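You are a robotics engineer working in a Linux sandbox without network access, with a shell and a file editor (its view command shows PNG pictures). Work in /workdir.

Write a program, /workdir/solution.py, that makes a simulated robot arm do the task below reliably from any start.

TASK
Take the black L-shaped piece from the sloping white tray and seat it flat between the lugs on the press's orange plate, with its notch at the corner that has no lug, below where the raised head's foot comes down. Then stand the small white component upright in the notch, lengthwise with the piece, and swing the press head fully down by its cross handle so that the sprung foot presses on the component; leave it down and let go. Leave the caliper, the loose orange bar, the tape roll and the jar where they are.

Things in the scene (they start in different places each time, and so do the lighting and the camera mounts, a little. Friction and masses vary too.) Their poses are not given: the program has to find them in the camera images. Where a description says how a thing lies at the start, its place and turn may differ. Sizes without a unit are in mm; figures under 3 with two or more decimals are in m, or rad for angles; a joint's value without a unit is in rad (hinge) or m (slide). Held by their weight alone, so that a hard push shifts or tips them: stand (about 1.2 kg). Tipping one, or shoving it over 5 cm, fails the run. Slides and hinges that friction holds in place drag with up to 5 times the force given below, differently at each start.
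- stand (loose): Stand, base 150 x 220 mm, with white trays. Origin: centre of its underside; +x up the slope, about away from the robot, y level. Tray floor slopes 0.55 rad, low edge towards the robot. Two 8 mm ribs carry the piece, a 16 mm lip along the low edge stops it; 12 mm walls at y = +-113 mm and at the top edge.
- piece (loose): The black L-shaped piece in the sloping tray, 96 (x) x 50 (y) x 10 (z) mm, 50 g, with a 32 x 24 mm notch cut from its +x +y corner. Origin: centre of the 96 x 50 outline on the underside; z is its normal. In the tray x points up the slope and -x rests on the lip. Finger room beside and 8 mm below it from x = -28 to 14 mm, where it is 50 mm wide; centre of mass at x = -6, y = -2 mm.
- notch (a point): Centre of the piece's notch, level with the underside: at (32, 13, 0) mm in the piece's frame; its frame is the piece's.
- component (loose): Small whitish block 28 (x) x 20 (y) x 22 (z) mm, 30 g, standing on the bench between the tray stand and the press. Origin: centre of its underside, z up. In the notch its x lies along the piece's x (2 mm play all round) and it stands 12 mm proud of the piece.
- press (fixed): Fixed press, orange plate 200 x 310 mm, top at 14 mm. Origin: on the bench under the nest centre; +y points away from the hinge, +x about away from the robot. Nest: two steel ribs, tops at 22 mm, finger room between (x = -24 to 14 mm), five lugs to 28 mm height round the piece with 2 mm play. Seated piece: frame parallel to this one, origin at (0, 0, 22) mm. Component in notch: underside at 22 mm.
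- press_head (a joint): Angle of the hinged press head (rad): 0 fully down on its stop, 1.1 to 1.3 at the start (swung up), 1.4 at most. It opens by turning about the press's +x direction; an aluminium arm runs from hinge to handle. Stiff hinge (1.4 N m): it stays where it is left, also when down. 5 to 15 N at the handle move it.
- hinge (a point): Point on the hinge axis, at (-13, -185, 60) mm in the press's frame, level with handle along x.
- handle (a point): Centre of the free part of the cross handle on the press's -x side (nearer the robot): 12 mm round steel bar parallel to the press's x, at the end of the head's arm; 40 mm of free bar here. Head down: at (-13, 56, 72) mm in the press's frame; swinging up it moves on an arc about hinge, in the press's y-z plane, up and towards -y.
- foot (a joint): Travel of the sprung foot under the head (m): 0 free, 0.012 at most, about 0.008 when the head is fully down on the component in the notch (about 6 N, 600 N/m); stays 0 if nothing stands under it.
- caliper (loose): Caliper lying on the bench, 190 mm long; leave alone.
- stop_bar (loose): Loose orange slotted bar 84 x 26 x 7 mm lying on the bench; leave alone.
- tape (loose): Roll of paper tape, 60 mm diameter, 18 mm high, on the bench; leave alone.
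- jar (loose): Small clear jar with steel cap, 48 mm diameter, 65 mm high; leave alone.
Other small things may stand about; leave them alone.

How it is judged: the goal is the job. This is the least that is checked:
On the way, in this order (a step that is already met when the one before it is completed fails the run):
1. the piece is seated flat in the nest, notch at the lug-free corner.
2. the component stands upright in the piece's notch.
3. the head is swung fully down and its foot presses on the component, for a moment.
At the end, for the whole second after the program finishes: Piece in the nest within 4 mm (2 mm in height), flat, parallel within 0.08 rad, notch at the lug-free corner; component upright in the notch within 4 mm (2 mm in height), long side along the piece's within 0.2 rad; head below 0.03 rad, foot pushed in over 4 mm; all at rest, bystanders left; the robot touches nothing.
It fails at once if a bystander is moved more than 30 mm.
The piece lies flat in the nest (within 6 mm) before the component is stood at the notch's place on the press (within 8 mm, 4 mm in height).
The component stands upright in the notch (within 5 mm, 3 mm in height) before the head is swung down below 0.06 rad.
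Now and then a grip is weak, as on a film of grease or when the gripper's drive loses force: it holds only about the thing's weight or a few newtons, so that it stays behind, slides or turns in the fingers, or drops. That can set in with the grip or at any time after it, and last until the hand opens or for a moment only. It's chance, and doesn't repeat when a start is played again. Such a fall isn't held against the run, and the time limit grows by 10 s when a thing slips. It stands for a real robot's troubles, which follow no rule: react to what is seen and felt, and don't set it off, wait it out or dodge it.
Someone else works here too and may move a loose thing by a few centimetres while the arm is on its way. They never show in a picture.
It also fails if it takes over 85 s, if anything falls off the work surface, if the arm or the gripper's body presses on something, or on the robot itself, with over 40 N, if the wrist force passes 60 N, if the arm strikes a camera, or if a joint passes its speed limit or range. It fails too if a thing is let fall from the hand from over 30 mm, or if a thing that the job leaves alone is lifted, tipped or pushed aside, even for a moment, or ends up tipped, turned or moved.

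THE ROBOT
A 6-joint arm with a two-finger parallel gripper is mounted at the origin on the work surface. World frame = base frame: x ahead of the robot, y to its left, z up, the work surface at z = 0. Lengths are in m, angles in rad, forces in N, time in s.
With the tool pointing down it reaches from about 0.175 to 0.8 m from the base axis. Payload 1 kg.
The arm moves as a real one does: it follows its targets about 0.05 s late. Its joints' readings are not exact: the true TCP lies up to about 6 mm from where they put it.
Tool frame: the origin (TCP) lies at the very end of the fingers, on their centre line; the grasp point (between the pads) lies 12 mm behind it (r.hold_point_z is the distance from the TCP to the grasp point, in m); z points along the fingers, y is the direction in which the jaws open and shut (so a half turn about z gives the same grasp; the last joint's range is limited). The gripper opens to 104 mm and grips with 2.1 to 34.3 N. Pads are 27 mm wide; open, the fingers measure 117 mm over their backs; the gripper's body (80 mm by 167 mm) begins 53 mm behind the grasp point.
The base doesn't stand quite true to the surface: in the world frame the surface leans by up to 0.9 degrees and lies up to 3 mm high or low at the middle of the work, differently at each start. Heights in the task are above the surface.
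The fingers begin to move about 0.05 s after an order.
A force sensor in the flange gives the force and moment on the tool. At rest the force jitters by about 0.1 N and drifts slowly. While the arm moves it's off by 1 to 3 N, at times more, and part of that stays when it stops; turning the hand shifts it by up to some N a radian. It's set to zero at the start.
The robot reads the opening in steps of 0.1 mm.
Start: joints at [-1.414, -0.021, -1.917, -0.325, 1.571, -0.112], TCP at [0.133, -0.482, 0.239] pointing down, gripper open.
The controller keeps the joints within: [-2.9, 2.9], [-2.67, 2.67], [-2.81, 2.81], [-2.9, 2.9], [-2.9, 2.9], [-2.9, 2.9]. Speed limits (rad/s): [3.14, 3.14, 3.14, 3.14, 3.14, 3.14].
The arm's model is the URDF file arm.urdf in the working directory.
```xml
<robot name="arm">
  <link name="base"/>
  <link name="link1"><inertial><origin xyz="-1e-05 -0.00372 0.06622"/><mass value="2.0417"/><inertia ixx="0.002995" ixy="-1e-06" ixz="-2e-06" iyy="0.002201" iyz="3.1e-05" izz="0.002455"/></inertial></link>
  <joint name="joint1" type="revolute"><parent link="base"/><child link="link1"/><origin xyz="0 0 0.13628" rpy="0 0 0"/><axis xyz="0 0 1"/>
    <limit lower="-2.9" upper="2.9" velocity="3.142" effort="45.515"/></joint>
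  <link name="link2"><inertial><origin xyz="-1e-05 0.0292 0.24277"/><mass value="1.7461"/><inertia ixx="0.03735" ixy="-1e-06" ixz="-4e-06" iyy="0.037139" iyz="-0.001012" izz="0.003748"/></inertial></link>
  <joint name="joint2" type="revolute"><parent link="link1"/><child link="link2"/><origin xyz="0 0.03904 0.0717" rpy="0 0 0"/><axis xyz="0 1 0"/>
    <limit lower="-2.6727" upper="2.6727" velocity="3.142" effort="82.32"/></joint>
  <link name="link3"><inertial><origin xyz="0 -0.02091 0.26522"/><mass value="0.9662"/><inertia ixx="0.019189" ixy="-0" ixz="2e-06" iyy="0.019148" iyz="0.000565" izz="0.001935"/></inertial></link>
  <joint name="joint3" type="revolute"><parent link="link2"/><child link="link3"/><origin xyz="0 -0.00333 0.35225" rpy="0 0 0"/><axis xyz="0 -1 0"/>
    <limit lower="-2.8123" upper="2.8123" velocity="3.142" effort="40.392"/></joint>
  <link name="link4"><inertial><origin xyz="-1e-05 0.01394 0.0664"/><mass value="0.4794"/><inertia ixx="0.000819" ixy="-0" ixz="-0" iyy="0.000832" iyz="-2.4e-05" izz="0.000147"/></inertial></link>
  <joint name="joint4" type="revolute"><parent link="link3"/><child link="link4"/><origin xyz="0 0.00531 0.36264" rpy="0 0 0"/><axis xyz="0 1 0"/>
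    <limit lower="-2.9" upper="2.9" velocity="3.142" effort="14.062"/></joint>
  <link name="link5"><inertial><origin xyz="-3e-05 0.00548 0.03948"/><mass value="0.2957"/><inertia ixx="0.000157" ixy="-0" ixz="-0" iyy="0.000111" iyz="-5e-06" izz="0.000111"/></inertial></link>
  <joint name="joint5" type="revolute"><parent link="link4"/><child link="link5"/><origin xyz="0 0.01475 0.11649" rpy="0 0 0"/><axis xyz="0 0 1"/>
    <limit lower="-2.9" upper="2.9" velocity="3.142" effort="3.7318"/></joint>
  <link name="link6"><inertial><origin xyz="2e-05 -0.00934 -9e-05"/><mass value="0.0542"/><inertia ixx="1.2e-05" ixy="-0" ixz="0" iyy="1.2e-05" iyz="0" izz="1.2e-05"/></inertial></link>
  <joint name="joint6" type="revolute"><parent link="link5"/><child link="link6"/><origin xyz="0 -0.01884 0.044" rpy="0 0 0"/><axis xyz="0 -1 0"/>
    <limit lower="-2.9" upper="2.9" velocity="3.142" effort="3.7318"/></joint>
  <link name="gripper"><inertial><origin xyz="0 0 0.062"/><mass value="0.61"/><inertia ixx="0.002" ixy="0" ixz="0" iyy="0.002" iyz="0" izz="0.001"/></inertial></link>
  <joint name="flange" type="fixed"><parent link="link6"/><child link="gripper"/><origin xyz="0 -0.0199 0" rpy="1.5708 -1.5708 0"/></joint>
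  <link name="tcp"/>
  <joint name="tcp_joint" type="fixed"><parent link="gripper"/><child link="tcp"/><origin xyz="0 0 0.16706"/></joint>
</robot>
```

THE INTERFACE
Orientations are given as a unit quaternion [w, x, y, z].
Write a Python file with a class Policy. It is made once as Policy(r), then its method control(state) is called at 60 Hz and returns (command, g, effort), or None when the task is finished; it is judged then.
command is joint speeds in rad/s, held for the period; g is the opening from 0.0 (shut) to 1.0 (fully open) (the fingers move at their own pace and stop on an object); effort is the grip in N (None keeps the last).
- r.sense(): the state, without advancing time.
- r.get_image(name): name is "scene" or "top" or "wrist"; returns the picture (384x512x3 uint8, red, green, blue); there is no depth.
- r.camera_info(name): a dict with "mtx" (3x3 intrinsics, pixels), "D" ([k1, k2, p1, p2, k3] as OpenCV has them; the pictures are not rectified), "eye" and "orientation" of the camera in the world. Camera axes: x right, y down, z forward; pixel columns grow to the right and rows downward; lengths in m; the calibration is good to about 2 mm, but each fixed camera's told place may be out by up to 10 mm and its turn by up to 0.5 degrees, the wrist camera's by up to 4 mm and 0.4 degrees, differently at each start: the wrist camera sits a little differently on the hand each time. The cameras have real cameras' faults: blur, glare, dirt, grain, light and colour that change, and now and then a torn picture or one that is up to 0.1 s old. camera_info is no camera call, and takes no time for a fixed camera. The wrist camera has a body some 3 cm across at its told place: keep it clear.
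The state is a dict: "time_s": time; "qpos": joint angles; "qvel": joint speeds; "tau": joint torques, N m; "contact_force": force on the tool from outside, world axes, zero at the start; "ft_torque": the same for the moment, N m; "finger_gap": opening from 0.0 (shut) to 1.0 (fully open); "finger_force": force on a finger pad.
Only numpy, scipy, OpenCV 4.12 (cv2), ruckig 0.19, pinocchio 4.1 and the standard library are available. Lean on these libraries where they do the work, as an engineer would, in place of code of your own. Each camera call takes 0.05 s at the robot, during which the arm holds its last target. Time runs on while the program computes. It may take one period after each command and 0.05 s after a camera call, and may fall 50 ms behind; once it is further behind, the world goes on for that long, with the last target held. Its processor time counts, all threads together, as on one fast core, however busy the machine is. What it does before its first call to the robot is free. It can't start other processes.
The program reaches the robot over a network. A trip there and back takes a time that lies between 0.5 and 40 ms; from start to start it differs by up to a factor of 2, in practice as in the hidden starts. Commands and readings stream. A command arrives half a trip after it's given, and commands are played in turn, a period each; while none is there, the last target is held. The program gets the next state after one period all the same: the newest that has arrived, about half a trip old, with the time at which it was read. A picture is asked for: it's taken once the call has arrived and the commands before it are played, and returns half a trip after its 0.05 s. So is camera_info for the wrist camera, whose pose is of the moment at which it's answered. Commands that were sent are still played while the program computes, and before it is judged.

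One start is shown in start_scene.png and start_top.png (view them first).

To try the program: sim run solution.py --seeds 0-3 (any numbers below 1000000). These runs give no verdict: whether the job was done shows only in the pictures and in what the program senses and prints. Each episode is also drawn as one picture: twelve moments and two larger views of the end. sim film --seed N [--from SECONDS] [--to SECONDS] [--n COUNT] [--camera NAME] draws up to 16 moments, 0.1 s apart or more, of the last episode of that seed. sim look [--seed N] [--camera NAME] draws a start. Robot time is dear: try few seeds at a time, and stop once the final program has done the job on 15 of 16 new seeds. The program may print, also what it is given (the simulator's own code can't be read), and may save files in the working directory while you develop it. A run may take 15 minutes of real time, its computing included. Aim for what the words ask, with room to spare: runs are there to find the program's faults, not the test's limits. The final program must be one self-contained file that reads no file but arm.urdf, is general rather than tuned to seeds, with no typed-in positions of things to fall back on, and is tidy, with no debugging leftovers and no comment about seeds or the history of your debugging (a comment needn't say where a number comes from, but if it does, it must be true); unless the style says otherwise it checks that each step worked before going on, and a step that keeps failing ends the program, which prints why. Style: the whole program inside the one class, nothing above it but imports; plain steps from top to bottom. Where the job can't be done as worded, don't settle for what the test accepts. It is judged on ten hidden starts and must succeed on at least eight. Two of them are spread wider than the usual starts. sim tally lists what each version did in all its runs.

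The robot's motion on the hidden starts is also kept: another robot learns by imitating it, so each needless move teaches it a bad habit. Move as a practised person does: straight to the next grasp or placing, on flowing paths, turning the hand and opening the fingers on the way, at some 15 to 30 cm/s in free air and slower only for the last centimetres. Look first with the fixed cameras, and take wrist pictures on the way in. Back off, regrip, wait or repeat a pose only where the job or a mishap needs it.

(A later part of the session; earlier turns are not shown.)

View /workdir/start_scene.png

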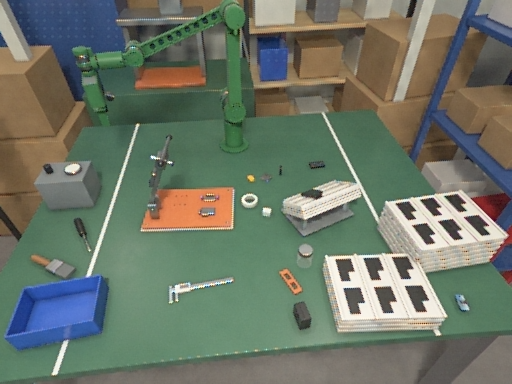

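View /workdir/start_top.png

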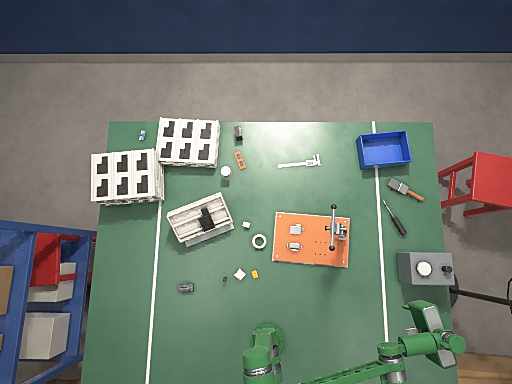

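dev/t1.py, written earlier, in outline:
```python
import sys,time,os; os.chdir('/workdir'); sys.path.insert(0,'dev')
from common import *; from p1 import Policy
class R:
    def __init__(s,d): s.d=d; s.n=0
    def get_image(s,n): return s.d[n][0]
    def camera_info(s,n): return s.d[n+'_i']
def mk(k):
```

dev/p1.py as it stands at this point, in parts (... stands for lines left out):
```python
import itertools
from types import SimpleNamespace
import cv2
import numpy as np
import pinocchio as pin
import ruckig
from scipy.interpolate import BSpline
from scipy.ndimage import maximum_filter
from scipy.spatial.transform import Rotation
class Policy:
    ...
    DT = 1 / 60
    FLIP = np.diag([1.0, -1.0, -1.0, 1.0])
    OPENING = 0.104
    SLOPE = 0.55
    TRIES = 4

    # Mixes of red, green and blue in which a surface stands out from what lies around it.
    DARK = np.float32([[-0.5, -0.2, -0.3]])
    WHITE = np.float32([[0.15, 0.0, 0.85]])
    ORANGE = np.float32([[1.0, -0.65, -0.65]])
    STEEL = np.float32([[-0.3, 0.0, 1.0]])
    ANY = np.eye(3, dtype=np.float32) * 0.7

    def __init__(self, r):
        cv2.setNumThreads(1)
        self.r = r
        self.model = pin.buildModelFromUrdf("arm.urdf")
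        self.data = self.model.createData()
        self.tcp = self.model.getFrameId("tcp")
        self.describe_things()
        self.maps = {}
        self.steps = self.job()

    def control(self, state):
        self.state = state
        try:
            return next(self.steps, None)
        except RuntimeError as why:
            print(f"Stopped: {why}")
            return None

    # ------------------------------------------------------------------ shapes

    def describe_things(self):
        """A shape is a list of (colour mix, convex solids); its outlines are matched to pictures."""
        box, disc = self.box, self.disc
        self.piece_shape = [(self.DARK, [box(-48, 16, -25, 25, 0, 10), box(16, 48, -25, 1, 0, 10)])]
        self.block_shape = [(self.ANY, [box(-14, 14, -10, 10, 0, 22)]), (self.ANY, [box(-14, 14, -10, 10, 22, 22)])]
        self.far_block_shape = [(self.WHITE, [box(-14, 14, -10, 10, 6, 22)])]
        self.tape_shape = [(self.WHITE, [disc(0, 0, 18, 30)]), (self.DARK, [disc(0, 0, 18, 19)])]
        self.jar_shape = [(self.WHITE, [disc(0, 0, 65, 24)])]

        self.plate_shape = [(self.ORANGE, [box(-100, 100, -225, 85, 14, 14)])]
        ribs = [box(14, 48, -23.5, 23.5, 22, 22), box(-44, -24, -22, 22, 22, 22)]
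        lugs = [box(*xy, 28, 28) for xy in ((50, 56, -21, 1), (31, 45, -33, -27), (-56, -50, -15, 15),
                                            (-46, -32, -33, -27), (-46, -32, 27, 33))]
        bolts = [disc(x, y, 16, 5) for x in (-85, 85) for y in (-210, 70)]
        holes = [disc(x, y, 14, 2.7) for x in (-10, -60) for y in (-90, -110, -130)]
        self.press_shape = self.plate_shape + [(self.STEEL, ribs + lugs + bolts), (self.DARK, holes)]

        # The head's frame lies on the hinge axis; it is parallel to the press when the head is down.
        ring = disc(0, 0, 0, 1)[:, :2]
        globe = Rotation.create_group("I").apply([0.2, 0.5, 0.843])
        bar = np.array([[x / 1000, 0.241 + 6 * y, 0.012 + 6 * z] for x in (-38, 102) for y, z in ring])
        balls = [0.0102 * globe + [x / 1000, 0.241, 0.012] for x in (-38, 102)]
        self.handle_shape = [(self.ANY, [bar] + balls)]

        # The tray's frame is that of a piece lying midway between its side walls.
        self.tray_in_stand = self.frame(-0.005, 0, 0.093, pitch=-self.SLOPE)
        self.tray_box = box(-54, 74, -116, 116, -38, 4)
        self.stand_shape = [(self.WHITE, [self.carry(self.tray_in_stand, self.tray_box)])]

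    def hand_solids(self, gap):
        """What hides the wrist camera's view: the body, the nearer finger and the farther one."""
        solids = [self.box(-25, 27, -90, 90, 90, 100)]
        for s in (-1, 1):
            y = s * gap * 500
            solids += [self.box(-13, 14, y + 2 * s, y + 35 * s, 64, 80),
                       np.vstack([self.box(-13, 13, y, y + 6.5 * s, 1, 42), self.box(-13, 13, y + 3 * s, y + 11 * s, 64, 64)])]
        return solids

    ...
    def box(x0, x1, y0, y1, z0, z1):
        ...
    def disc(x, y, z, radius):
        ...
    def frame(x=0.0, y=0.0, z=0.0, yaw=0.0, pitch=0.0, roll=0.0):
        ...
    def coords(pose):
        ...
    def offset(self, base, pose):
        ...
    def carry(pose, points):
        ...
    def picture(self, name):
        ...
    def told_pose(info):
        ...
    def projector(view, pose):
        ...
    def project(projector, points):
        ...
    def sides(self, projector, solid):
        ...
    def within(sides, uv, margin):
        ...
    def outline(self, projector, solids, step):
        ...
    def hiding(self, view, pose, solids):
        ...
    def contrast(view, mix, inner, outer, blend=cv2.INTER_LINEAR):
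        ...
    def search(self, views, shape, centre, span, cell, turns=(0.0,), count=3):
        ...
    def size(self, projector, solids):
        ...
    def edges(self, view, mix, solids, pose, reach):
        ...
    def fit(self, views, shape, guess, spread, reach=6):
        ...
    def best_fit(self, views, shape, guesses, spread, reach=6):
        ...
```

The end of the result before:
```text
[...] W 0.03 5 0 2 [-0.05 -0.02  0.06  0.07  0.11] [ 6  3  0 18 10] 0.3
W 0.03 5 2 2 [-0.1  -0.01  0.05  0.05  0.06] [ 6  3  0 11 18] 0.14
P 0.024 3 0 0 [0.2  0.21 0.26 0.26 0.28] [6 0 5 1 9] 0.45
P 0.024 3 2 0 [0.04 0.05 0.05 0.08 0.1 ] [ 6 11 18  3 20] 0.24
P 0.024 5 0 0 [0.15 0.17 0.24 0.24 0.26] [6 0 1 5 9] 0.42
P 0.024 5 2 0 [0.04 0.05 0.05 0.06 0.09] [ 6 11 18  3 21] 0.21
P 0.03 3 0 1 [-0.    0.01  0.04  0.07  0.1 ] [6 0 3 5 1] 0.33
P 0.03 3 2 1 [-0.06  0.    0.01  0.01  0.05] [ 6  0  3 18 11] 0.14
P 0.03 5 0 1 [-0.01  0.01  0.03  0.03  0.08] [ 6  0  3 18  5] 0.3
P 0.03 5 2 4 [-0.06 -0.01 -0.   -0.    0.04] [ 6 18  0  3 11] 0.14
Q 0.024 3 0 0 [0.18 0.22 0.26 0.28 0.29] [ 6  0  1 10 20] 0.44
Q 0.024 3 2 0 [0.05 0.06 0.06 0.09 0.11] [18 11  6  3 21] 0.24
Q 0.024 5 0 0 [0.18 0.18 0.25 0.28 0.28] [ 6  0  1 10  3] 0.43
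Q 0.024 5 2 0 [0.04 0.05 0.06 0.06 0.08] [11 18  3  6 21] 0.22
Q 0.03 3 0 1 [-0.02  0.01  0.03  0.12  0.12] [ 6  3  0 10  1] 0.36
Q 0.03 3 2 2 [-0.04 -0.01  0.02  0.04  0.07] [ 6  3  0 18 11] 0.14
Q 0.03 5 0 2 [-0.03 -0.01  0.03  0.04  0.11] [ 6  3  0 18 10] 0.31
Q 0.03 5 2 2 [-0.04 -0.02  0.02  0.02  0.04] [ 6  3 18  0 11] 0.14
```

```bash
cd /workdir; python - <<'E'
s=open('dev/p1.py').read()
s=s.replace("WHITE = np.float32([[0.15, 0.0, 0.85]])","WHITE = np.float32([[0.3, -0.7, 1.0]])")
a=s.index("        # The head's frame lies"); b=s.index("    def hand_solids")
s=s[:a]+'''        # The handle's frame: x along the bar as in the press's frame, y the way it swings up.
        bar = np.array([[x, y, z] for x in (-0.038, 0.102) for y, z, _ in disc(0, 0, 0, 6)])
        ball = 0.0102 * Rotation.create_group("I").apply([0.2, 0.5, 0.843])
        self.handle_shape = [(self.ANY, [bar, ball + [-0.038, 0, 0], ball + [0.102, 0, 0]])]

        # The tray's frame is that of a piece lying midway between its side walls.
        self.tray_in_stand = self.frame(-0.005, 0, 0.093, pitch=-self.SLOPE)
        self.tray_box, self.base_box = box(-54, 74, -116, 116, -38, 4), box(-75, 75, -110, 110, 0, 6)
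        self.tray_shape = [(self.WHITE, [self.carry(self.tray_in_stand, self.tray_box)])]
        self.stand_shape = [(self.WHITE, self.tray_shape[0][1] + [self.base_box])]

        # Edges of the fully open hand as the wrist camera sees them, each with the hand on its right.
        lines = [[(26.5, 20, 90), (26.5, -40, 90)]]
        for s in (1, -1):
            lines += [line[::s] for line in ([(12, 52 * s, 1.8), (-12, 52 * s, 1.8)],
                                             [(-12.8, 52 * s, 4), (-12.8, 52 * s, 38)],
                                             [(12.2, 61.3 * s, 50), (12.1, 58.6 * s, 3)])]
        self.finger_lines = [np.array(line) / 1000 for line in lines]

'''+s[b:]
s=s.replace('''        self.steps = self.job()
''','''        self.opening, self.effort = self.OPENING, 25.0
        self.looks = 0
        self.steps = self.job()
''').replace('''        self.state = state
        try:''','''        self.state = state
        self.force += 0.4 * (state["contact_force"] - self.force)
        try:''').replace("        self.maps = {}\n","        self.maps = {}\n        self.force = np.zeros(3)\n")
job='''    # ------------------------------------------------------------------ the job

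    def job(self):
        self.q = np.array(self.state["qpos"])
        self.lens = {name: self.r.camera_info(name) for name in ("wrist", "top", "scene")}
        self.find_camera_mount()
        self.survey()
        yield from self.transfer(self.piece)
        yield from self.transfer(self.block)
        yield from self.close_press()
        print("Done: piece seated, component in the notch, head down.")

    def transfer(self, thing):
        """Picks a thing up and puts it in its place, from wherever a mishap leaves it."""
        for _ in range(self.TRIES):
            trouble = (yield from self.pick(thing)) or (yield from self.place(thing))
            if not trouble:
                return
            print(f"{thing.name}: {trouble}")
            yield from self.find_again(thing)
        raise RuntimeError(f"the {thing.name} is not in place after {self.TRIES} tries")

    def pick(self, thing):
        """Leaves the thing in the fingers, its pose in the hand in thing.held; or returns what went wrong."""
        for _ in range(3):
            grasp, width = self.choose_grasp(thing)
            yield from self.travel(grasp @ self.frame(z=thing.standoff), opening=width + thing.slack)
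            if not (yield from self.retake(self.locate, thing)):
                return "not where it was last seen"
            grasp, width = self.choose_grasp(thing)
            if np.hypot(*self.offset(grasp, self.hand())[:2]) < 0.03:
                break
        self.opening = width + thing.slack
        above = max(self.offset(grasp, self.hand())[2], 0.035)
        yield from self.move([grasp @ self.frame(z=0.75 * above), grasp @ self.frame(z=0.02), grasp],
                             speed=0.16, creep=0.006, touch=5.0)
        if self.offset(grasp, self.hand())[2] > 0.005:
            return "the fingers met something on the way in"
        yield from self.grip()
        if abs(self.gap() - width) > 0.003:
            return f"the fingers shut to {self.gap() * 1000:.0f} mm instead of {width * 1000:.0f}"
        thing.held = np.linalg.inv(self.hand()) @ thing.pose
        thing.held[1, 3] = 0.0
        return None

    def place(self, thing):
        """Carries the held thing to its place and lets go; or returns what went wrong."""
        width = self.gap()
        for _ in range(3):
            hover = self.frame(*self.press[:3, :3] @ thing.hover) @ self.hand_for_placing(thing)
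            if (yield from self.travel(hover, holding=width)) == "lost":
                return "it slipped from the fingers"
            if not (yield from self.retake(self.locate_in_hand, thing)):
                return "it is not seen in the fingers"
            goal = self.hand_for_placing(thing)
            ending = yield from self.move([self.frame(z=0.022) @ goal, self.frame(z=0.008) @ goal, goal],
                                          speed=0.1, creep=0.006, touch=4.0, holding=width)
            if ending == "lost":
                return "it slipped from the fingers"
            if self.hand()[2, 3] - goal[2, 3] < 0.0035:
                break
            print(f"{thing.name}: it touched down too high")
        yield from self.release(width + 0.018)
        return None if (yield from self.retake(self.check_placed, thing)) else "it does not lie in its place"

    def close_press(self):
        """Takes the cross handle, swings the head down on its stop and lets go."""
        self.opening = 0.05
        x, y, z = self.offset(self.press, self.hand())[:3]
        top = self.offset(self.press, self.handle(self.angle))[2]
        clear = [self.press @ self.frame(0, 0.045, height) for height in (0.17, top + 0.06)]
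        yield from self.move([self.frame(z=0.04) @ self.aim(), *clear,
                              self.hand_on_handle(self.angle) @ self.frame(z=0.05)], opening=0.05)
        if not (yield from self.retake(self.locate_handle, 0.04)):
            raise RuntimeError("the press's handle is not seen")
        for _ in range(self.TRIES):
            grasp = self.frame(*self.handle_error) @ self.hand_on_handle(self.angle)
            above = self.offset(grasp, self.hand())[2]
            yield from self.move([grasp @ self.frame(z=0.6 * above), grasp], speed=0.16, touch=8.0)
            rest = self.force.copy()
            yield from self.grip(34.0)
            if abs(self.gap() - 0.012) < 0.003:
                yield from self.swing(rest)
            yield from self.release(0.05)
            if not (yield from self.retake(self.locate_handle, 0.06)):
                raise RuntimeError("the press's handle is not seen")
            if self.angle < 0.018:
                yield from self.move([self.aim() @ self.frame(z=0.06)], speed=0.2)
                return
            print(f"head: still {self.angle:.2f} rad open")
        raise RuntimeError(f"the head is not down after {self.TRIES} tries")

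    def swing(self, rest):
        """Follows the handle's arc, giving way across it, until the head's stop is felt."""
        start, give, drag = self.angle, np.zeros(3), 0.0
        for s, _ in self.timing((start + 0.05) * self.RADIUS, speed=0.18, creep=0.022):
            angle = start - s / self.RADIUS
            axes = self.handle(angle)[:3, :3]
            sideways, against, inward = (self.force - rest) @ axes
            across = np.array([sideways, 0, inward])
            give += axes @ (across - np.clip(across, -3, 3)) * 0.001 * self.DT
            if angle > 0.07:
                drag += 0.08 * (against - drag)
            elif against > max(drag, 6) + 14:
                break
            if np.linalg.norm(self.force - rest) > 42 or abs(self.gap() - 0.012) > 0.004:
                break
            error = self.handle_error * np.clip(angle / start, 0, 1) + give
            yield self.command(self.frame(*error) @ self.hand_on_handle(angle))
        yield self.command(self.hand())

    def find_again(self, thing):
        """After a mishap: lets go, rises, and searches the surfaces below for the thing."""
        if self.opening == 0 and self.gap() > 0.01:
            yield from self.move([self.frame(z=-0.06) @ self.aim()], speed=0.06, touch=3.0)
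        yield from self.release(0.085)
        x, y, z, yaw = self.coords(self.hand())[:4]
        places = [self.frame(x, y, max(z + 0.04, 0.13), yaw)]
        for place in places:
            yield from self.travel(place)
            if (yield from self.retake(self.search_surfaces, thing)):
                return
        raise RuntimeError(f"the {thing.name} cannot be found")

    # ------------------------------------------------------------------ where things go

    def choose_grasp(self, thing):
        """The hand's pose for gripping, and the width between the pads."""
        if thing is self.piece:
            depth = -0.0035 if self.in_tray(thing.pose) else 0.0015
            return thing.pose @ self.frame(-0.0055, 0, depth), 0.05
        options = []
        bearing, now = np.arctan2(thing.pose[1, 3], thing.pose[0, 3]), self.coords(self.aim())[3]
        for quarter, lean in itertools.product(range(4), (0, 0.25, -0.25, 0.45, -0.45)):
            # A leaning hand keeps the low corner of its pads above the top of the piece.
            corner, width = np.sign(lean) * 0.012, (0.02, 0.028)[quarter % 2]
            grasp = (thing.pose @ self.frame(z=0.0125, yaw=quarter * np.pi / 2)
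                     @ self.frame(corner - 0.016 * lean, pitch=lean) @ self.frame(-corner))
            yaw = self.near(self.coords(grasp)[3], bearing)
            if abs(yaw - bearing) < 2.4:
                final = self.coords(self.press)[3] + quarter % 2 * np.pi / 2
                cost = abs(yaw - now) + abs(yaw - final) + quarter % 2 + 8 * abs(lean)
                options.append((cost, grasp, width))
        best = (np.inf,)
        for cost, grasp, width in sorted(options, key=lambda option: option[0]):
            if cost < best[0]:
                room = self.clearance([grasp, grasp @ self.frame(z=0.03)], width + thing.slack)
                best = min(best, (cost + 600 * max(0, 0.012 - room), grasp, width), key=lambda option: option[0])
        return best[1:]

    def in_tray(self, pose):
        x, y, z, yaw, pitch, roll = np.abs(self.offset(self.stand @ self.tray_in_stand, pose))
        return x < 0.015 and y < 0.1 and z < 0.012 and max(yaw, pitch, roll) < 0.15

    def target(self, thing):
        if thing is self.piece:
            return self.press @ self.frame(z=0.022)
        return self.press @ self.seat @ self.frame(0.0324, 0.0134)

    def hand_for_placing(self, thing):
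        turns = (0,) if thing is self.piece else (0, np.pi)
        hands = [self.target(thing) @ self.frame(yaw=turn) @ np.linalg.inv(thing.held) for turn in turns]
        return min(hands, key=lambda hand: abs(self.offset(self.press, hand)[3] - 0.7))

    def handle(self, angle):
        hinge = self.press @ self.frame(0, -0.185, 0.06, roll=angle + self.HANDLE_RISE)
        return hinge @ self.frame(y=self.RADIUS, roll=np.pi / 2)

    def hand_on_handle(self, angle):
        """The hand turns a little with the head, so that the pads never push wholly by friction."""
        _, y, z = self.offset(self.press, self.handle(angle))[:3]
        return self.press @ self.frame(-0.01, y, z, roll=0.35 * angle - 0.3) @ self.frame(z=-0.013)

    def clearance(self, hands, opening):
        """The least distance between the hand, at any of these poses, and what stands on the bench."""
        fingers = [(x, s * (opening / 2 + y), z) for x in (-0.0135, 0, 0.0135) for s in (-1, 1)
                   for y, z in ((0, 0), (0.0065, 0), (0.008, 0.02), (0.01, 0.04), (0.035, 0.064))]
        points = np.vstack([self.carry(hand, np.vstack([self.body, fingers])) for hand in hands])
        handle = self.handle(self.angle)
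        obstacles = [(self.stand @ self.tray_in_stand, self.tray_box, 0), (self.stand, self.base_box, 0),
                     (self.press, self.box(-102, 102, -227, 87, 0, 14), 0),
                     (handle, self.box(-48, 112, -10, 10, -10, 10), 0), (handle, self.box(10, 54, -40, 36, 10, 250), 0),
                     (self.tape, self.box(0, 0, 0, 0, 0, 18), 0.03), (self.jar, self.box(0, 0, 0, 0, 0, 65), 0.024)]
        least = np.inf
        for pose, corners, radius in obstacles:
            local = self.carry(np.linalg.inv(pose), points)
            out = np.maximum(corners[0] - local, local - corners[-1])
            flat = np.hypot(*np.maximum(out[:, :2], 0).T) + np.minimum(np.maximum(out[:, 0], out[:, 1]), 0) - radius
            least = min(least, np.maximum(flat, out[:, 2]).min())
        return least

    # ------------------------------------------------------------------ finding things

    def find_camera_mount(self):
        """Corrects the wrist camera's told place on the hand from where it sees the fingers."""
        told = np.linalg.inv(self.hand()) @ self.told_pose(self.lens["wrist"])
        shape = [(self.DARK, [self.carry(np.linalg.inv(told), line) for line in self.finger_lines])]
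        for _ in range(3):
            view = self.picture("wrist")
            view.pose = np.eye(4)
            guesses = self.search([view], shape, self.frame(z=1e-6), (0.005, 0.005), 0.001, count=1)
            shift, quality = self.best_fit([view], shape, guesses, [0.003] * 3 + [0.003] * 3)
            if quality > 0.6:
                break
        self.mount = told @ np.linalg.inv(shift)

    def survey(self):
        """Finds everything roughly with the two fixed cameras."""
        upright, ahead = [0.02, 0.02, 0.001, 0.001, 0.001, 0.1], self.frame(0.5)
        for _ in range(3):
            views = [self.picture("top"), self.picture("scene")]
            guesses = self.search(views, self.plate_shape, ahead, (0.3, 0.5), 0.025, np.arange(-0.6, 0.61, 0.15), 1)
            plates = [self.best_fit([view], self.plate_shape, guesses, upright, 8) for view in views]
            if min(quality for _, quality in plates) > 0.4:
                break
        if max(quality for _, quality in plates) < 0.4:
            raise RuntimeError("the press is not seen")
        x, y, _, yaw = np.average([self.coords(pose)[:4] for pose, _ in plates], 0, [q ** 2 for _, q in plates])
        self.press = self.frame(x, y, 0, yaw)
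        for view, (pose, quality) in zip(views, plates):  # make the two cameras agree on the plate
            if quality > 0.4:
                view.pose = self.frame(*(self.press - pose)[:3, 3]) @ view.pose

        # The stand: the white tray that shows a sloping piece to the camera above.
        stands = []
        for guess, score in self.search(views, self.stand_shape, ahead, (0.26, 0.56), 0.02, np.arange(-0.6, 1.01, 0.15), 4):
            stand, quality = self.fit(views, self.stand_shape, guess, upright)
            (piece, match), = self.search(views[:1], self.piece_shape, stand @ self.tray_in_stand, (0.02, 0.088),
                                          0.004, (-0.08, 0, 0.08), 1)
            stands.append((score + quality + match, stand, piece))
        _, self.stand, self.piece.pose = max(stands, key=lambda found: found[0])

        between = self.frame(*(self.press + self.stand)[:2, 3] / 2)
        self.tape = self.search(views, self.tape_shape, between, (0.28, 0.2), 0.008, count=1)[0][0]
        self.jar = self.search(views, self.jar_shape, between, (0.4, 0.35), 0.008, count=1)[0][0]
        self.spots = self.lone_white_spots(views, between)
        self.block.pose = self.search(views, self.far_block_shape, self.spots.pop(0), (0.006, 0.006), 0.002,
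                                      np.arange(12) * np.pi / 12, 1)[0][0]
        self.angle = 1.2
        found = self.search(views, self.handle_shape, self.handle(self.angle), (0.009, 0.03), 0.003, count=1)
        self.angle = self.head_angle(self.press, found[0][0])

    def lone_white_spots(self, views, centre):
        """Places on the bench that are whiter than all of a small circle round them, the clearest first."""
        cell = 0.004
        shifts = np.moveaxis(np.mgrid[-85:86, -55:56], 0, -1) * cell
        points = np.dstack([shifts, np.full(shifts.shape[:2], 0.018)])
        ring = cv2.circle(np.zeros((13, 13), np.uint8), (6, 6), 6, 1)
        score = -0.6 * np.linalg.norm(shifts, axis=2)
        for view in views:
            uv = np.float32(self.project(self.projector(view, centre), points))
            white = cv2.GaussianBlur(cv2.remap(cv2.transform(view.rgb, self.WHITE), uv, None, cv2.INTER_LINEAR), (0, 0), 1)
            lead = maximum_filter(white - cv2.dilate(white, ring), 3)
            score = score + lead / (np.abs(lead) + 30)
        peaks = np.argwhere(score == maximum_filter(score, 11))
        return [centre @ self.frame(*shifts[i, j]) for i, j in sorted(peaks, key=lambda ij: -score[tuple(ij)])[:3]]

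    def retake(self, reader, *args):
        """Takes a wrist picture and has it read; takes another if it is torn or unclear."""
        for _ in range(2):
            yield from self.wait(0.1)
            before = np.array(self.state["qpos"])
            view = self.picture("wrist")
            self.state = self.r.sense()
            view.hand = self.hand((before + self.state["qpos"]) / 2)
            view.pose = view.hand @ self.mount
            # At rest the joints show how far their targets lie from the ones reckoned here.
            self.looks += 1
            self.q += (self.state["qpos"] - self.q) / min(self.looks, 6)
            if reader(view, *args):
                return True
        return False

    def past_hand(self, view):
        return self.hiding(view, view.hand, self.hand_solids(self.gap()))

    def locate(self, view, thing):
        """Finds a thing before gripping it; it may have been moved since it was last seen."""
        view = self.past_hand(view)
        guesses = self.search([view], thing.shape, thing.pose, (0.06, 0.07), 0.003, thing.turns, 4)
        pose, quality = self.best_fit([view], thing.shape, guesses, [0.01, 0.01, 0.004, thing.tilt, thing.tilt, 0.2])
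        if quality < 0.5:
            return False
        if thing is self.piece and self.in_tray(thing.pose):
            guess = pose @ self.frame(y=-self.offset(self.stand, thing.pose)[1]) @ np.linalg.inv(self.tray_in_stand)
            guesses = self.search([view], self.tray_shape, guess, (0, 0.06), 0.004, count=1)
            self.stand, _ = self.best_fit([view], self.tray_shape, guesses, [0.002, 0.005, 0.002, 0.01, 0.01, 0.02])
        thing.pose = pose
        return True

    def locate_press(self, view):
        spread = [0.01, 0.01, 0.005, 0.01, 0.01, 0.03]
        guesses = self.search([view], self.press_shape, self.press, (0.024, 0.024), 0.003, (-0.025, 0, 0.025), 1)
        press, quality = self.best_fit([view], self.press_shape, guesses, spread, 8)
        if quality > 0.45:
            self.press = press
        return quality > 0.45

    def locate_in_hand(self, view, thing):
        """Finds the held thing and the press in one picture, so that errors of the arm cancel."""
        near = self.hiding(view, view.hand, self.hand_solids(self.gap())[:3])
        guess = view.hand @ thing.held
        pose, quality = self.fit([near], thing.shape, guess, [0.001, 0.001, 0.0007, 0.004, 0.004, 0.02], 4)
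        thing.held = np.linalg.inv(view.hand) @ pose
        return quality > 0.45 and self.locate_press(self.hiding(self.past_hand(view), pose, thing.shape[0][1]))

    def check_placed(self, view, thing):
        view, target = self.past_hand(view), self.target(thing)
        thing.pose, quality = self.fit([view], thing.shape, view.hand @ thing.held, [0.003, 0.003, 0.001, 0.01, 0.01, 0.05])
        behind = self.hiding(view, thing.pose, thing.shape[0][1])
        if thing is self.block:
            behind = self.hiding(behind, self.press @ self.seat, self.piece.shape[0][1])
        if not self.locate_press(behind):
            return False
        x, y, z, yaw = self.offset(self.target(thing), thing.pose)[:4]
        if thing is self.piece:
            self.seat = self.frame(x, y, 0.022, yaw)
        return quality > 0.45 and max(abs(x), abs(y)) < 0.0028 and z < 0.003 and abs(np.sin(yaw)) < thing.askew

    def search_surfaces(self, view, thing):
        view = self.past_hand(view)
        x, y, _, yaw = self.coords(view.hand)[:4]
        turns = np.arange(0, 2 * np.pi if thing is self.piece else np.pi, 0.16)
        guesses = []
        for height in (0, 0.02):
            guesses += self.search([view], thing.shape, self.frame(x, y, height, yaw), (0.15, 0.16), 0.005, turns, 3)
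        if thing is self.piece:
            guesses += self.search([view], thing.shape, self.stand @ self.tray_in_stand, (0.04, 0.1), 0.004,
                                   np.arange(-0.6, 0.61, 0.12), 2)
        pose, quality = self.best_fit([view], thing.shape, guesses, [0.01, 0.01, 0.008, 0.03, 0.03, 0.2])
        if quality > 0.5:
            thing.pose = pose
        return quality > 0.5

    def locate_handle(self, view, span):
        view = self.past_hand(view)
        _, y, z = self.offset(self.press, view.hand @ self.frame(z=0.013))[:3]
        guesses = self.search([view], self.handle_shape, self.handle(self.angle), (0.009, span), 0.0015, count=2)
        pose, quality = self.best_fit([view], self.handle_shape, guesses, [0.004, 0.01, 0.004, 0.001, 0.01, 0.01])
        if quality < 0.45:
            return False
        self.angle = self.head_angle(self.press, pose)
        self.handle_error = (pose - self.handle(self.angle))[:3, 3]
        return True

    def head_angle(self, press, handle):
        _, y, z = self.offset(press, handle)[:3]
        return np.arctan2(z - 0.06, y + 0.185) - self.HANDLE_RISE

    # ------------------------------------------------------------------ moving

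    def hand(self, q=None):
        """The hand's pose for these joint angles, or as read from the robot."""
        pin.framesForwardKinematics(self.model, self.data, np.array(self.state["qpos"]) if q is None else q)
        return self.data.oMf[self.tcp].homogeneous @ self.FLIP

    def aim(self):
        """The pose that the hand was last sent to."""
        return self.hand(self.q)

    def gap(self):
        return self.state["finger_gap"] * self.OPENING

    @staticmethod
    def near(angle, other):
        return other + (angle - other + np.pi) % (2 * np.pi) - np.pi

    def command(self, hand):
        """One period's command that takes the hand to this pose, within the joints' limits."""
        q, tool = self.q, hand @ self.FLIP
        for _ in range(2):
            error = pin.log6(np.linalg.inv(self.hand(q) @ self.FLIP) @ tool).vector
            jacobian = pin.computeFrameJacobian(self.model, self.data, q, self.tcp)
            q = q + jacobian.T @ np.linalg.solve(jacobian @ jacobian.T + 1e-5 * np.eye(6), error)
        q = np.clip(q, self.model.lowerPositionLimit + 0.04, self.model.upperPositionLimit - 0.04)
        speeds = (q - self.q) / self.DT
        speeds /= max(1.0, np.abs(speeds).max() / 2.4)
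        self.q = self.q + speeds * self.DT
        return speeds, self.opening / self.OPENING, self.effort

    def wait(self, seconds):
        for _ in range(round(seconds / self.DT)):
            yield np.zeros(6), self.opening / self.OPENING, self.effort

    def grip(self, effort=25.0):
        self.opening, self.effort = 0.0, effort
        yield from self.wait(0.15)
        for _ in range(30):
            before = self.gap()
            yield from self.wait(0.05)
            if before - self.gap() < 0.0003:
                break

    def release(self, opening):
        self.opening = opening
        for _ in range(40):
            if self.gap() > opening - 0.008:
                break
            yield from self.wait(self.DT)

    def curve(self, poses):
        """A smooth path from the present aim to the last pose, drawn towards the others: 6 coordinates
        at many points, and the distance along it, in which a turn of 1 rad counts as 0.2 m."""
        knots = np.array([self.coords(pose) for pose in [self.aim(), *poses]])
        knots[:, 3] = self.near(knots[:, 3], np.arctan2(knots[:, 1], knots[:, 0]))
        degree = min(2, len(knots) - 1)
        spline = BSpline(np.r_[[0] * degree, np.linspace(0, 1, len(knots) - degree + 1), [1] * degree], knots, degree)
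        points = spline(np.linspace(0, 1, 400))
        steps = np.linalg.norm(np.diff(points, axis=0) * [1, 1, 1, 0.2, 0.2, 0.2], axis=1)
        return points, np.r_[0, np.cumsum(steps + 1e-9)]

    def timing(self, length, speed, creep):
        """Distances along a path, period by period, the last stretch at a crawl; and a brake to pull."""
        planner, now, out = ruckig.Ruckig(1, self.DT), ruckig.InputParameter(1), ruckig.OutputParameter(1)
        now.max_velocity, now.max_acceleration, now.max_jerk = [speed], [0.8], [5.0]

        def brake():
            now.control_interface, now.target_velocity = ruckig.ControlInterface.Velocity, [0.0]

        stages = [(length - creep, 0.025)] if 0 < creep < length - 0.004 else []
        for position, velocity in stages + [(length, 0.0)]:
            if creep and not velocity:
                now.max_velocity = [0.025]
            now.target_position, now.target_velocity = [position], [velocity]
            result = ruckig.Result.Working
            while result == ruckig.Result.Working:
                result = planner.update(now, out)
                out.pass_to_input(now)
                yield out.new_position[0], brake

    def move(self, poses, speed=0.28, creep=0.0, touch=15.0, holding=None, opening=None):
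        """Follows a curve. Ends early with "touch" if the fingertips are pushed back by more than touch
        newtons (or the hand any way by 15), or with "lost" if the held width is gone. The fingers
        go to opening once the hand is on its way."""
        points, distance = self.curve(poses)
        rest, ending = self.force.copy(), "there"
        for s, brake in self.timing(distance[-1], speed, creep):
            hand = self.frame(*(np.interp(s, distance, column) for column in points.T))
            push = self.force - rest
            if push @ hand[:3, 2] > touch or np.linalg.norm(push) > 15:
                yield self.command(self.hand())
                return "touch"
            if holding and self.gap() < holding - 0.004:
                ending = "lost"
                brake()
            if opening and s > min(0.03, distance[-1] / 2):
                self.opening = opening
            yield self.command(hand)
        return ending

    def travel(self, goal, **options):
        """Lifts away along the fingers and goes to the goal, arching no higher than obstacles demand."""
        start = self.aim()
        length = np.linalg.norm((goal - start)[:3, 3])
        if length < 0.08:
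            return (yield from self.move([self.frame(z=0.0) @ start @ self.frame(z=0.5 * length), goal], **options))
        a, b = self.coords(start), self.coords(goal)
        lift = start @ self.frame(z=0.05 if a[2] < 0.15 else 0.0)
        best = (-np.inf,)
        for rise in np.arange(0.01, 0.22, 0.035):
            middle = (self.coords(lift) + b) / 2
            middle[2:5] = middle[2] + rise, (self.near(a[3], np.arctan2(a[1], a[0])) + self.near(b[3], np.arctan2(b[1], b[0]))) / 2, middle[4] / 2
            poses = [lift, self.frame(*middle), self.frame(z=0.5 * rise) @ goal @ self.frame(z=0.0), goal]
            del poses[2]
            points, distance = self.curve(poses)
            samples = points[np.searchsorted(distance, np.arange(0.04, distance[-1] - 0.02, 0.035))]
            room = self.clearance([self.frame(*p) for p in samples], self.gap())
            best = max(best, (min(room, 0.02) - 0.02 * rise, poses), key=lambda option: option[0])
            if room > 0.02:
                break
        return (yield from self.move(best[1], **options))

'''
a=s.index("    # ------------------------------------------------------------------ shapes")
s=s[:a]+job+s[a:]
s=s.replace("    TRIES = 4\n","    TRIES = 4\n    RADIUS = np.hypot(0.241, 0.012)  # hinge to handle\n    HANDLE_RISE = np.arctan2(0.012, 0.241)  # of that line when the head is down\n")
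s=s.replace("        self.piece_shape = [(self.DARK, [box(-48, 16, -25, 25, 0, 10), box(16, 48, -25, 1, 0, 10)])]\n        self.block_shape = [(self.ANY, [box(-14, 14, -10, 10, 0, 22)]), (self.ANY, [box(-14, 14, -10, 10, 22, 22)])]\n",
'''        self.piece = SimpleNamespace(
            name="piece", shape=[(self.DARK, [box(-48, 16, -25, 25, 0, 10), box(16, 48, -25, 1, 0, 10)])],
            turns=np.arange(-0.3, 0.31, 0.1), tilt=0.006, standoff=0.065, slack=0.024, hover=(0, 0.018, 0.032), askew=0.06)
        self.block = SimpleNamespace(
            name="component", shape=[(self.ANY, [box(-14, 14, -10, 10, z, 22)]) for z in (0, 22)],
            turns=np.arange(12) * np.pi / 12, tilt=0.006, standoff=0.05, slack=0.018, hover=(0.004, 0.008, 0.026), askew=0.16)
''').replace("self.piece_shape","self.piece.shape")
s=s.replace('''        # Edges of the fully open''','''        # Points on the gripper's body and the wrist camera, for keeping clear of things.
        grid = np.mgrid[-40:40:7j, -84:84:13j, 64:160:8j].reshape(3, -1).T / 1000
        outer = ((grid == grid.min(0)) | (grid == grid.max(0))).any(1)
        self.body = np.vstack([grid[outer], box(58, 93, -39, -4, 130, 165)])

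        # Edges of the fully open''')
open('solution.py','w').write(s)
E
cat > dev/wrap.py <<'E'


import pickle as _pk, time as _tm, copy as _cp
_P = Policy
class Policy(_P):
    def __init__(s, r):
        s.log=[]; s.pics=[]; s.fits=[]; s.t0=0
        class R:
            def __getattr__(_, n): return getattr(r, n)
            def get_image(_, n):
                im=r.get_image(n); s.pics.append((n,im,s.state['time_s'])); return im
        super().__init__(R())
    def picture(s,n):
        v=super().picture(n); v.k=len(s.pics)-1; return v
    def fit(s,views,shape,guess,spread,reach=6):
        o=super().fit(views,shape,guess,spread,reach)
        s.fits.append(dict(k=views[0].k,cam=views[0].pose.copy(),hand=getattr(views[0],'hand',None),shape=shape,guess=guess,pose=o[0],q=o[1],gap=s.gap(),spread=spread)); return o
    def name(s,shape):
        for n,v in vars(s).items():
            if v is shape or getattr(v,'shape',None) is shape: return n
        return '?'
    def retake(s,reader,*a):
        def rd(v,*a):
            t=_tm.process_time(); n=len(s.fits); ok=reader(v,*a); best={}
            for f in s.fits[n:]:
                k=s.name(f['shape']); f['name']=k; f['reader']=reader.__name__
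                if k not in best or f['q']>best[k]['q']: best[k]=f
            txt=' '.join(f"{k}:{f['q']:.2f}" for k,f in best.items())
            if reader.__name__=='check_placed': txt+=' off '+str((s.offset(s.target(a[0]),a[0].pose)*1000).round(1))
            if reader.__name__=='locate_in_hand': txt+=' held '+str((s.coords(a[0].held)*1000).round(1))
            if reader.__name__=='locate': txt+=' moved '+str((s.offset(old,a[0].pose)*1000).round(0))
            if reader.__name__=='locate_handle': txt+=f' angle {olda:.3f}->{s.angle:.3f} err {(getattr(s,"handle_error",np.zeros(3))*1000).round(1)}'
            print(f"[{s.state['time_s']:.1f}] #{v.k} {reader.__name__} {bool(ok)} {txt} cpu {_tm.process_time()-t:.2f}")
            return ok
        old=getattr(a[0],'pose',None) if a else None; olda=s.angle
        return (yield from super().retake(rd,*a))
    def control(s, st):
        np.set_printoptions(suppress=True,linewidth=200)
        try: o=super().control(st)
        except Exception:
            import traceback; print(traceback.format_exc()); o=None
        s.log.append(np.r_[st['time_s'],s.q,st['qpos'],st['contact_force'],st['finger_gap'],st['finger_force'],st['tau']])
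        if o is None:
            keep={k:getattr(s,k,None) for k in ('mount','press','stand','tape','jar','angle','seat')}
            _pk.dump(dict(log=np.array(s.log),pics=s.pics,fits=s.fits,lens=s.lens,**keep),open(f'/workdir/data/run_{_tm.time_ns()}.pkl','wb'))
        return o
E
cat > dev/go.sh <<'E'
#!/bin/bash
# usage: go.sh first last
cd /workdir; cat solution.py dev/wrap.py $EXTRA > dev/dbg.py; rm -f data/run_*.pkl
sim run dev/dbg.py --seeds $1-$2
i=$1; for f in $(ls data/run_*.pkl); do mv $f data/r$i.pkl; i=$((i+1)); done
E
chmod +x dev/go.sh
cat > dev/t3.py <<'E'
import sys,time,os; os.chdir('/workdir'); sys.path.insert(0,'.')
from t1 import *
import t1, solution; t1.Policy=solution.Policy
A=[];B=[]
for k in range(24):
    p,d=mk(k); t=time.process_time(); p.q=d['st']['qpos'].copy()
    of=p.best_fit; Q=[]
    def bf(*a): o=of(*a); Q.append(round(float(o[1]),2)); return o
    p.best_fit=bf
    p.find_camera_mount(); t1_=time.process_time(); p.survey()
    told=np.linalg.inv(p.hand())@p.told_pose(p.lens['wrist'])
    dt=time.process_time()-t1_
    g,w=p.choose_grasp(p.block)
    print(k,round(t1_-t,2),round(dt,2),Q,(p.offset(told,p.mount)*1000).round(1),round(p.angle,2),p.coords(p.block.pose)[[0,1,3]].round(2),'grasp',p.coords(g)[3:5].round(2),w,round(p.clearance([g],w+.018),3))
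    it=[(p.stand_shape,p.stand),(p.plate_shape,p.press),(p.tape_shape,p.tape),(p.far_block_shape,p.block.pose),(p.jar_shape,p.jar),(p.piece.shape,p.piece.pose),(p.handle_shape,p.handle(p.angle))]
    A.append(draw(p,p.picture('top'),it)[240:580,270:770])
save('a',grid(A,4))
E
OMP_NUM_THREADS=1 python dev/t3.py
```

View /workdir/dev/a.png

```text
0 0.22 0.55 [0.23, 0.23, 0.23, 0.96, 0.79] [ 3.9  2.5 -2.8  0.6 -0.2  1.4] 1.13 [0.62 0.08 2.62] grasp [ 1.05 -0.45] 0.028 0.005
1 0.21 0.56 [0.14, 0.14, 0.14, 0.94, 0.82] [ 0.9  2.7 -3.   0.3 -0.2  0.7] 1.29 [ 0.64 -0.01  2.36] grasp [-0.79  0.  ] 0.02 0.019
2 0.25 0.41 [0.22, 0.22, 0.22, 0.96, 0.87] [ 0.9  1.3 -4.7  0.5 -1.2  0.8] 1.3 [0.63 0.01 0.52] grasp [ 0.52 -0.  ] 0.02 0.037
3 0.04 0.39 [0.99, 0.88, 0.43] [-0.1  2.3 -3.1  3.4  1.1 -1.2] 1.3 [0.69 0.01 2.36] grasp [-0.79  0.  ] 0.02 0.051
4 0.04 0.52 [1.0, 1.0, 0.86] [-0.1  0.8  1.2  2.8  1.1 -0.5] 1.15 [0.51 0.09 0.26] grasp [ 0.26 -0.  ] 0.02 0.021
5 0.1 0.6 [0.42, 0.42, 0.42, 0.95, 0.9] [ 4.5  4.7  0.7 -1.4 -0.7 -0.1] 1.18 [0.58 0.05 0.79] grasp [ 0.79 -0.25] 0.02 0.02
6 0.1 0.6 [0.21, 0.21, 0.21, 1.0, 0.78] [ 0.3  3.5 -0.5  0.9 -0.2  0.7] 1.1 [0.64 0.08 0.52] grasp [ 0.52 -0.  ] 0.02 0.079
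7 0.09 0.53 [0.25, 0.25, 0.25, 0.96, 0.84] [ 2.   2.9 -1.5  0.2 -0.7  1.1] 1.3 [ 0.65 -0.07  0.  ] grasp [ 0. -0.] 0.02 0.114
8 0.11 0.58 [0.42, 0.42, 0.42, 0.95, 0.53] [ 1.7  0.2 -0.8 -2.  -1.8  2.1] 1.15 [0.47 0.01 2.36] grasp [-0.79  0.  ] 0.02 0.044
9 0.22 0.58 [0.23, 0.23, 0.23, 0.78, 0.88] [-0.4  3.3 -2.   0.4 -1.1  0.7] 1.16 [0.45 0.03 2.09] grasp [-1.05  0.  ] 0.02 0.012
10 0.03 0.48 [1.0, 0.97, 0.81] [ 2.5 -0.8 -2.9  3.4  1.  -1.3] 1.13 [ 0.46 -0.01  2.09] grasp [-1.05  0.  ] 0.02 0.017
11 0.09 0.48 [0.09, 0.09, 0.09, 0.66, 0.81] [ 4.3  5.1  1.1  0.  -0.2 -0.2] 1.24 [ 0.61 -0.01  2.36] grasp [-0.79  0.  ] 0.02 0.081
12 0.04 0.59 [0.82, 0.95, 0.91] [ 0.2  1.6  2.   1.9  1.4 -0.7] 1.19 [0.63 0.03 2.09] grasp [-1.05  0.  ] 0.02 0.062
13 0.1 0.5 [0.15, 0.15, 0.15, 0.96, 0.82] [-0.1  3.7 -2.2  0.3 -1.1  0.1] 1.2 [0.69 0.07 0.52] grasp [ 0.52 -0.  ] 0.02 0.023
14 0.11 0.58 [0.08, 0.08, 0.08, 0.97, 0.77] [ 3.8  5.5  2.6  1.   0.3 -0.1] 1.14 [0.65 0.02 0.79] grasp [ 0.79 -0.  ] 0.02 0.031
15 0.05 0.64 [0.98, 0.99, 0.83] [3.6 1.5 1.8 1.9 1.1 2.6] 1.2 [0.63 0.03 0.52] grasp [ 0.52 -0.  ] 0.02 0.039
16 0.04 0.51 [1.0, 0.96, 0.82] [ 0.9 -1.4  0.4 -0.9 -1.1  1.2] 1.24 [0.4  0.16 2.62] grasp [-0.52  0.  ] 0.02 0.03
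17 0.04 0.53 [1.0, 0.98, 0.9] [ 0.8  2.3  2.6 -3.8 -1.7 -2.5] 1.21 [0.65 0.   2.88] grasp [-0.26  0.  ] 0.02 0.062
18 0.1 0.53 [0.08, 0.08, 0.08, 0.8, 0.89] [ 4.   5.2 -0.6  0.1 -0.2  0. ] 1.26 [ 0.5  -0.06  1.31] grasp [-1.83  0.  ] 0.02 0.058
19 0.03 0.53 [0.93, 0.96, 0.88] [ 2.3 -0.3 -0.5 -1.3 -1.  -3.6] 1.2 [ 0.62 -0.03  2.09] grasp [-1.05  0.  ] 0.02 0.027
20 0.14 0.58 [0.19, 0.19, 0.19, 0.86, 0.69] [ 1.3  4.  -1.8  0.7 -0.2  1.2] 1.26 [ 0.59 -0.03  0.26] grasp [ 0.26 -0.  ] 0.02 0.036
21 0.13 0.7 [0.54, 0.54, 0.54, 1.0, 0.86] [ 0.1  2.1  0.4 -0.3 -1.6  0.3] 1.14 [ 0.66 -0.    0.26] grasp [-1.31  0.  ] 0.028 0.034
22 0.12 0.57 [0.13, 0.13, 0.13, 0.95, 0.91] [ 2.5  4.4 -2.3  0.1 -0.6  0.2] 1.21 [ 0.59 -0.02  0.  ] grasp [ 0. -0.] 0.02 0.062
23 0.11 0.59 [0.08, 0.08, 0.08, 0.96, 0.78] [ 3.7  5.4  0.6  0.  -0.3 -0.2] 1.18 [0.61 0.02 2.62] grasp [-0.52  0.  ] 0.02 0.055
```

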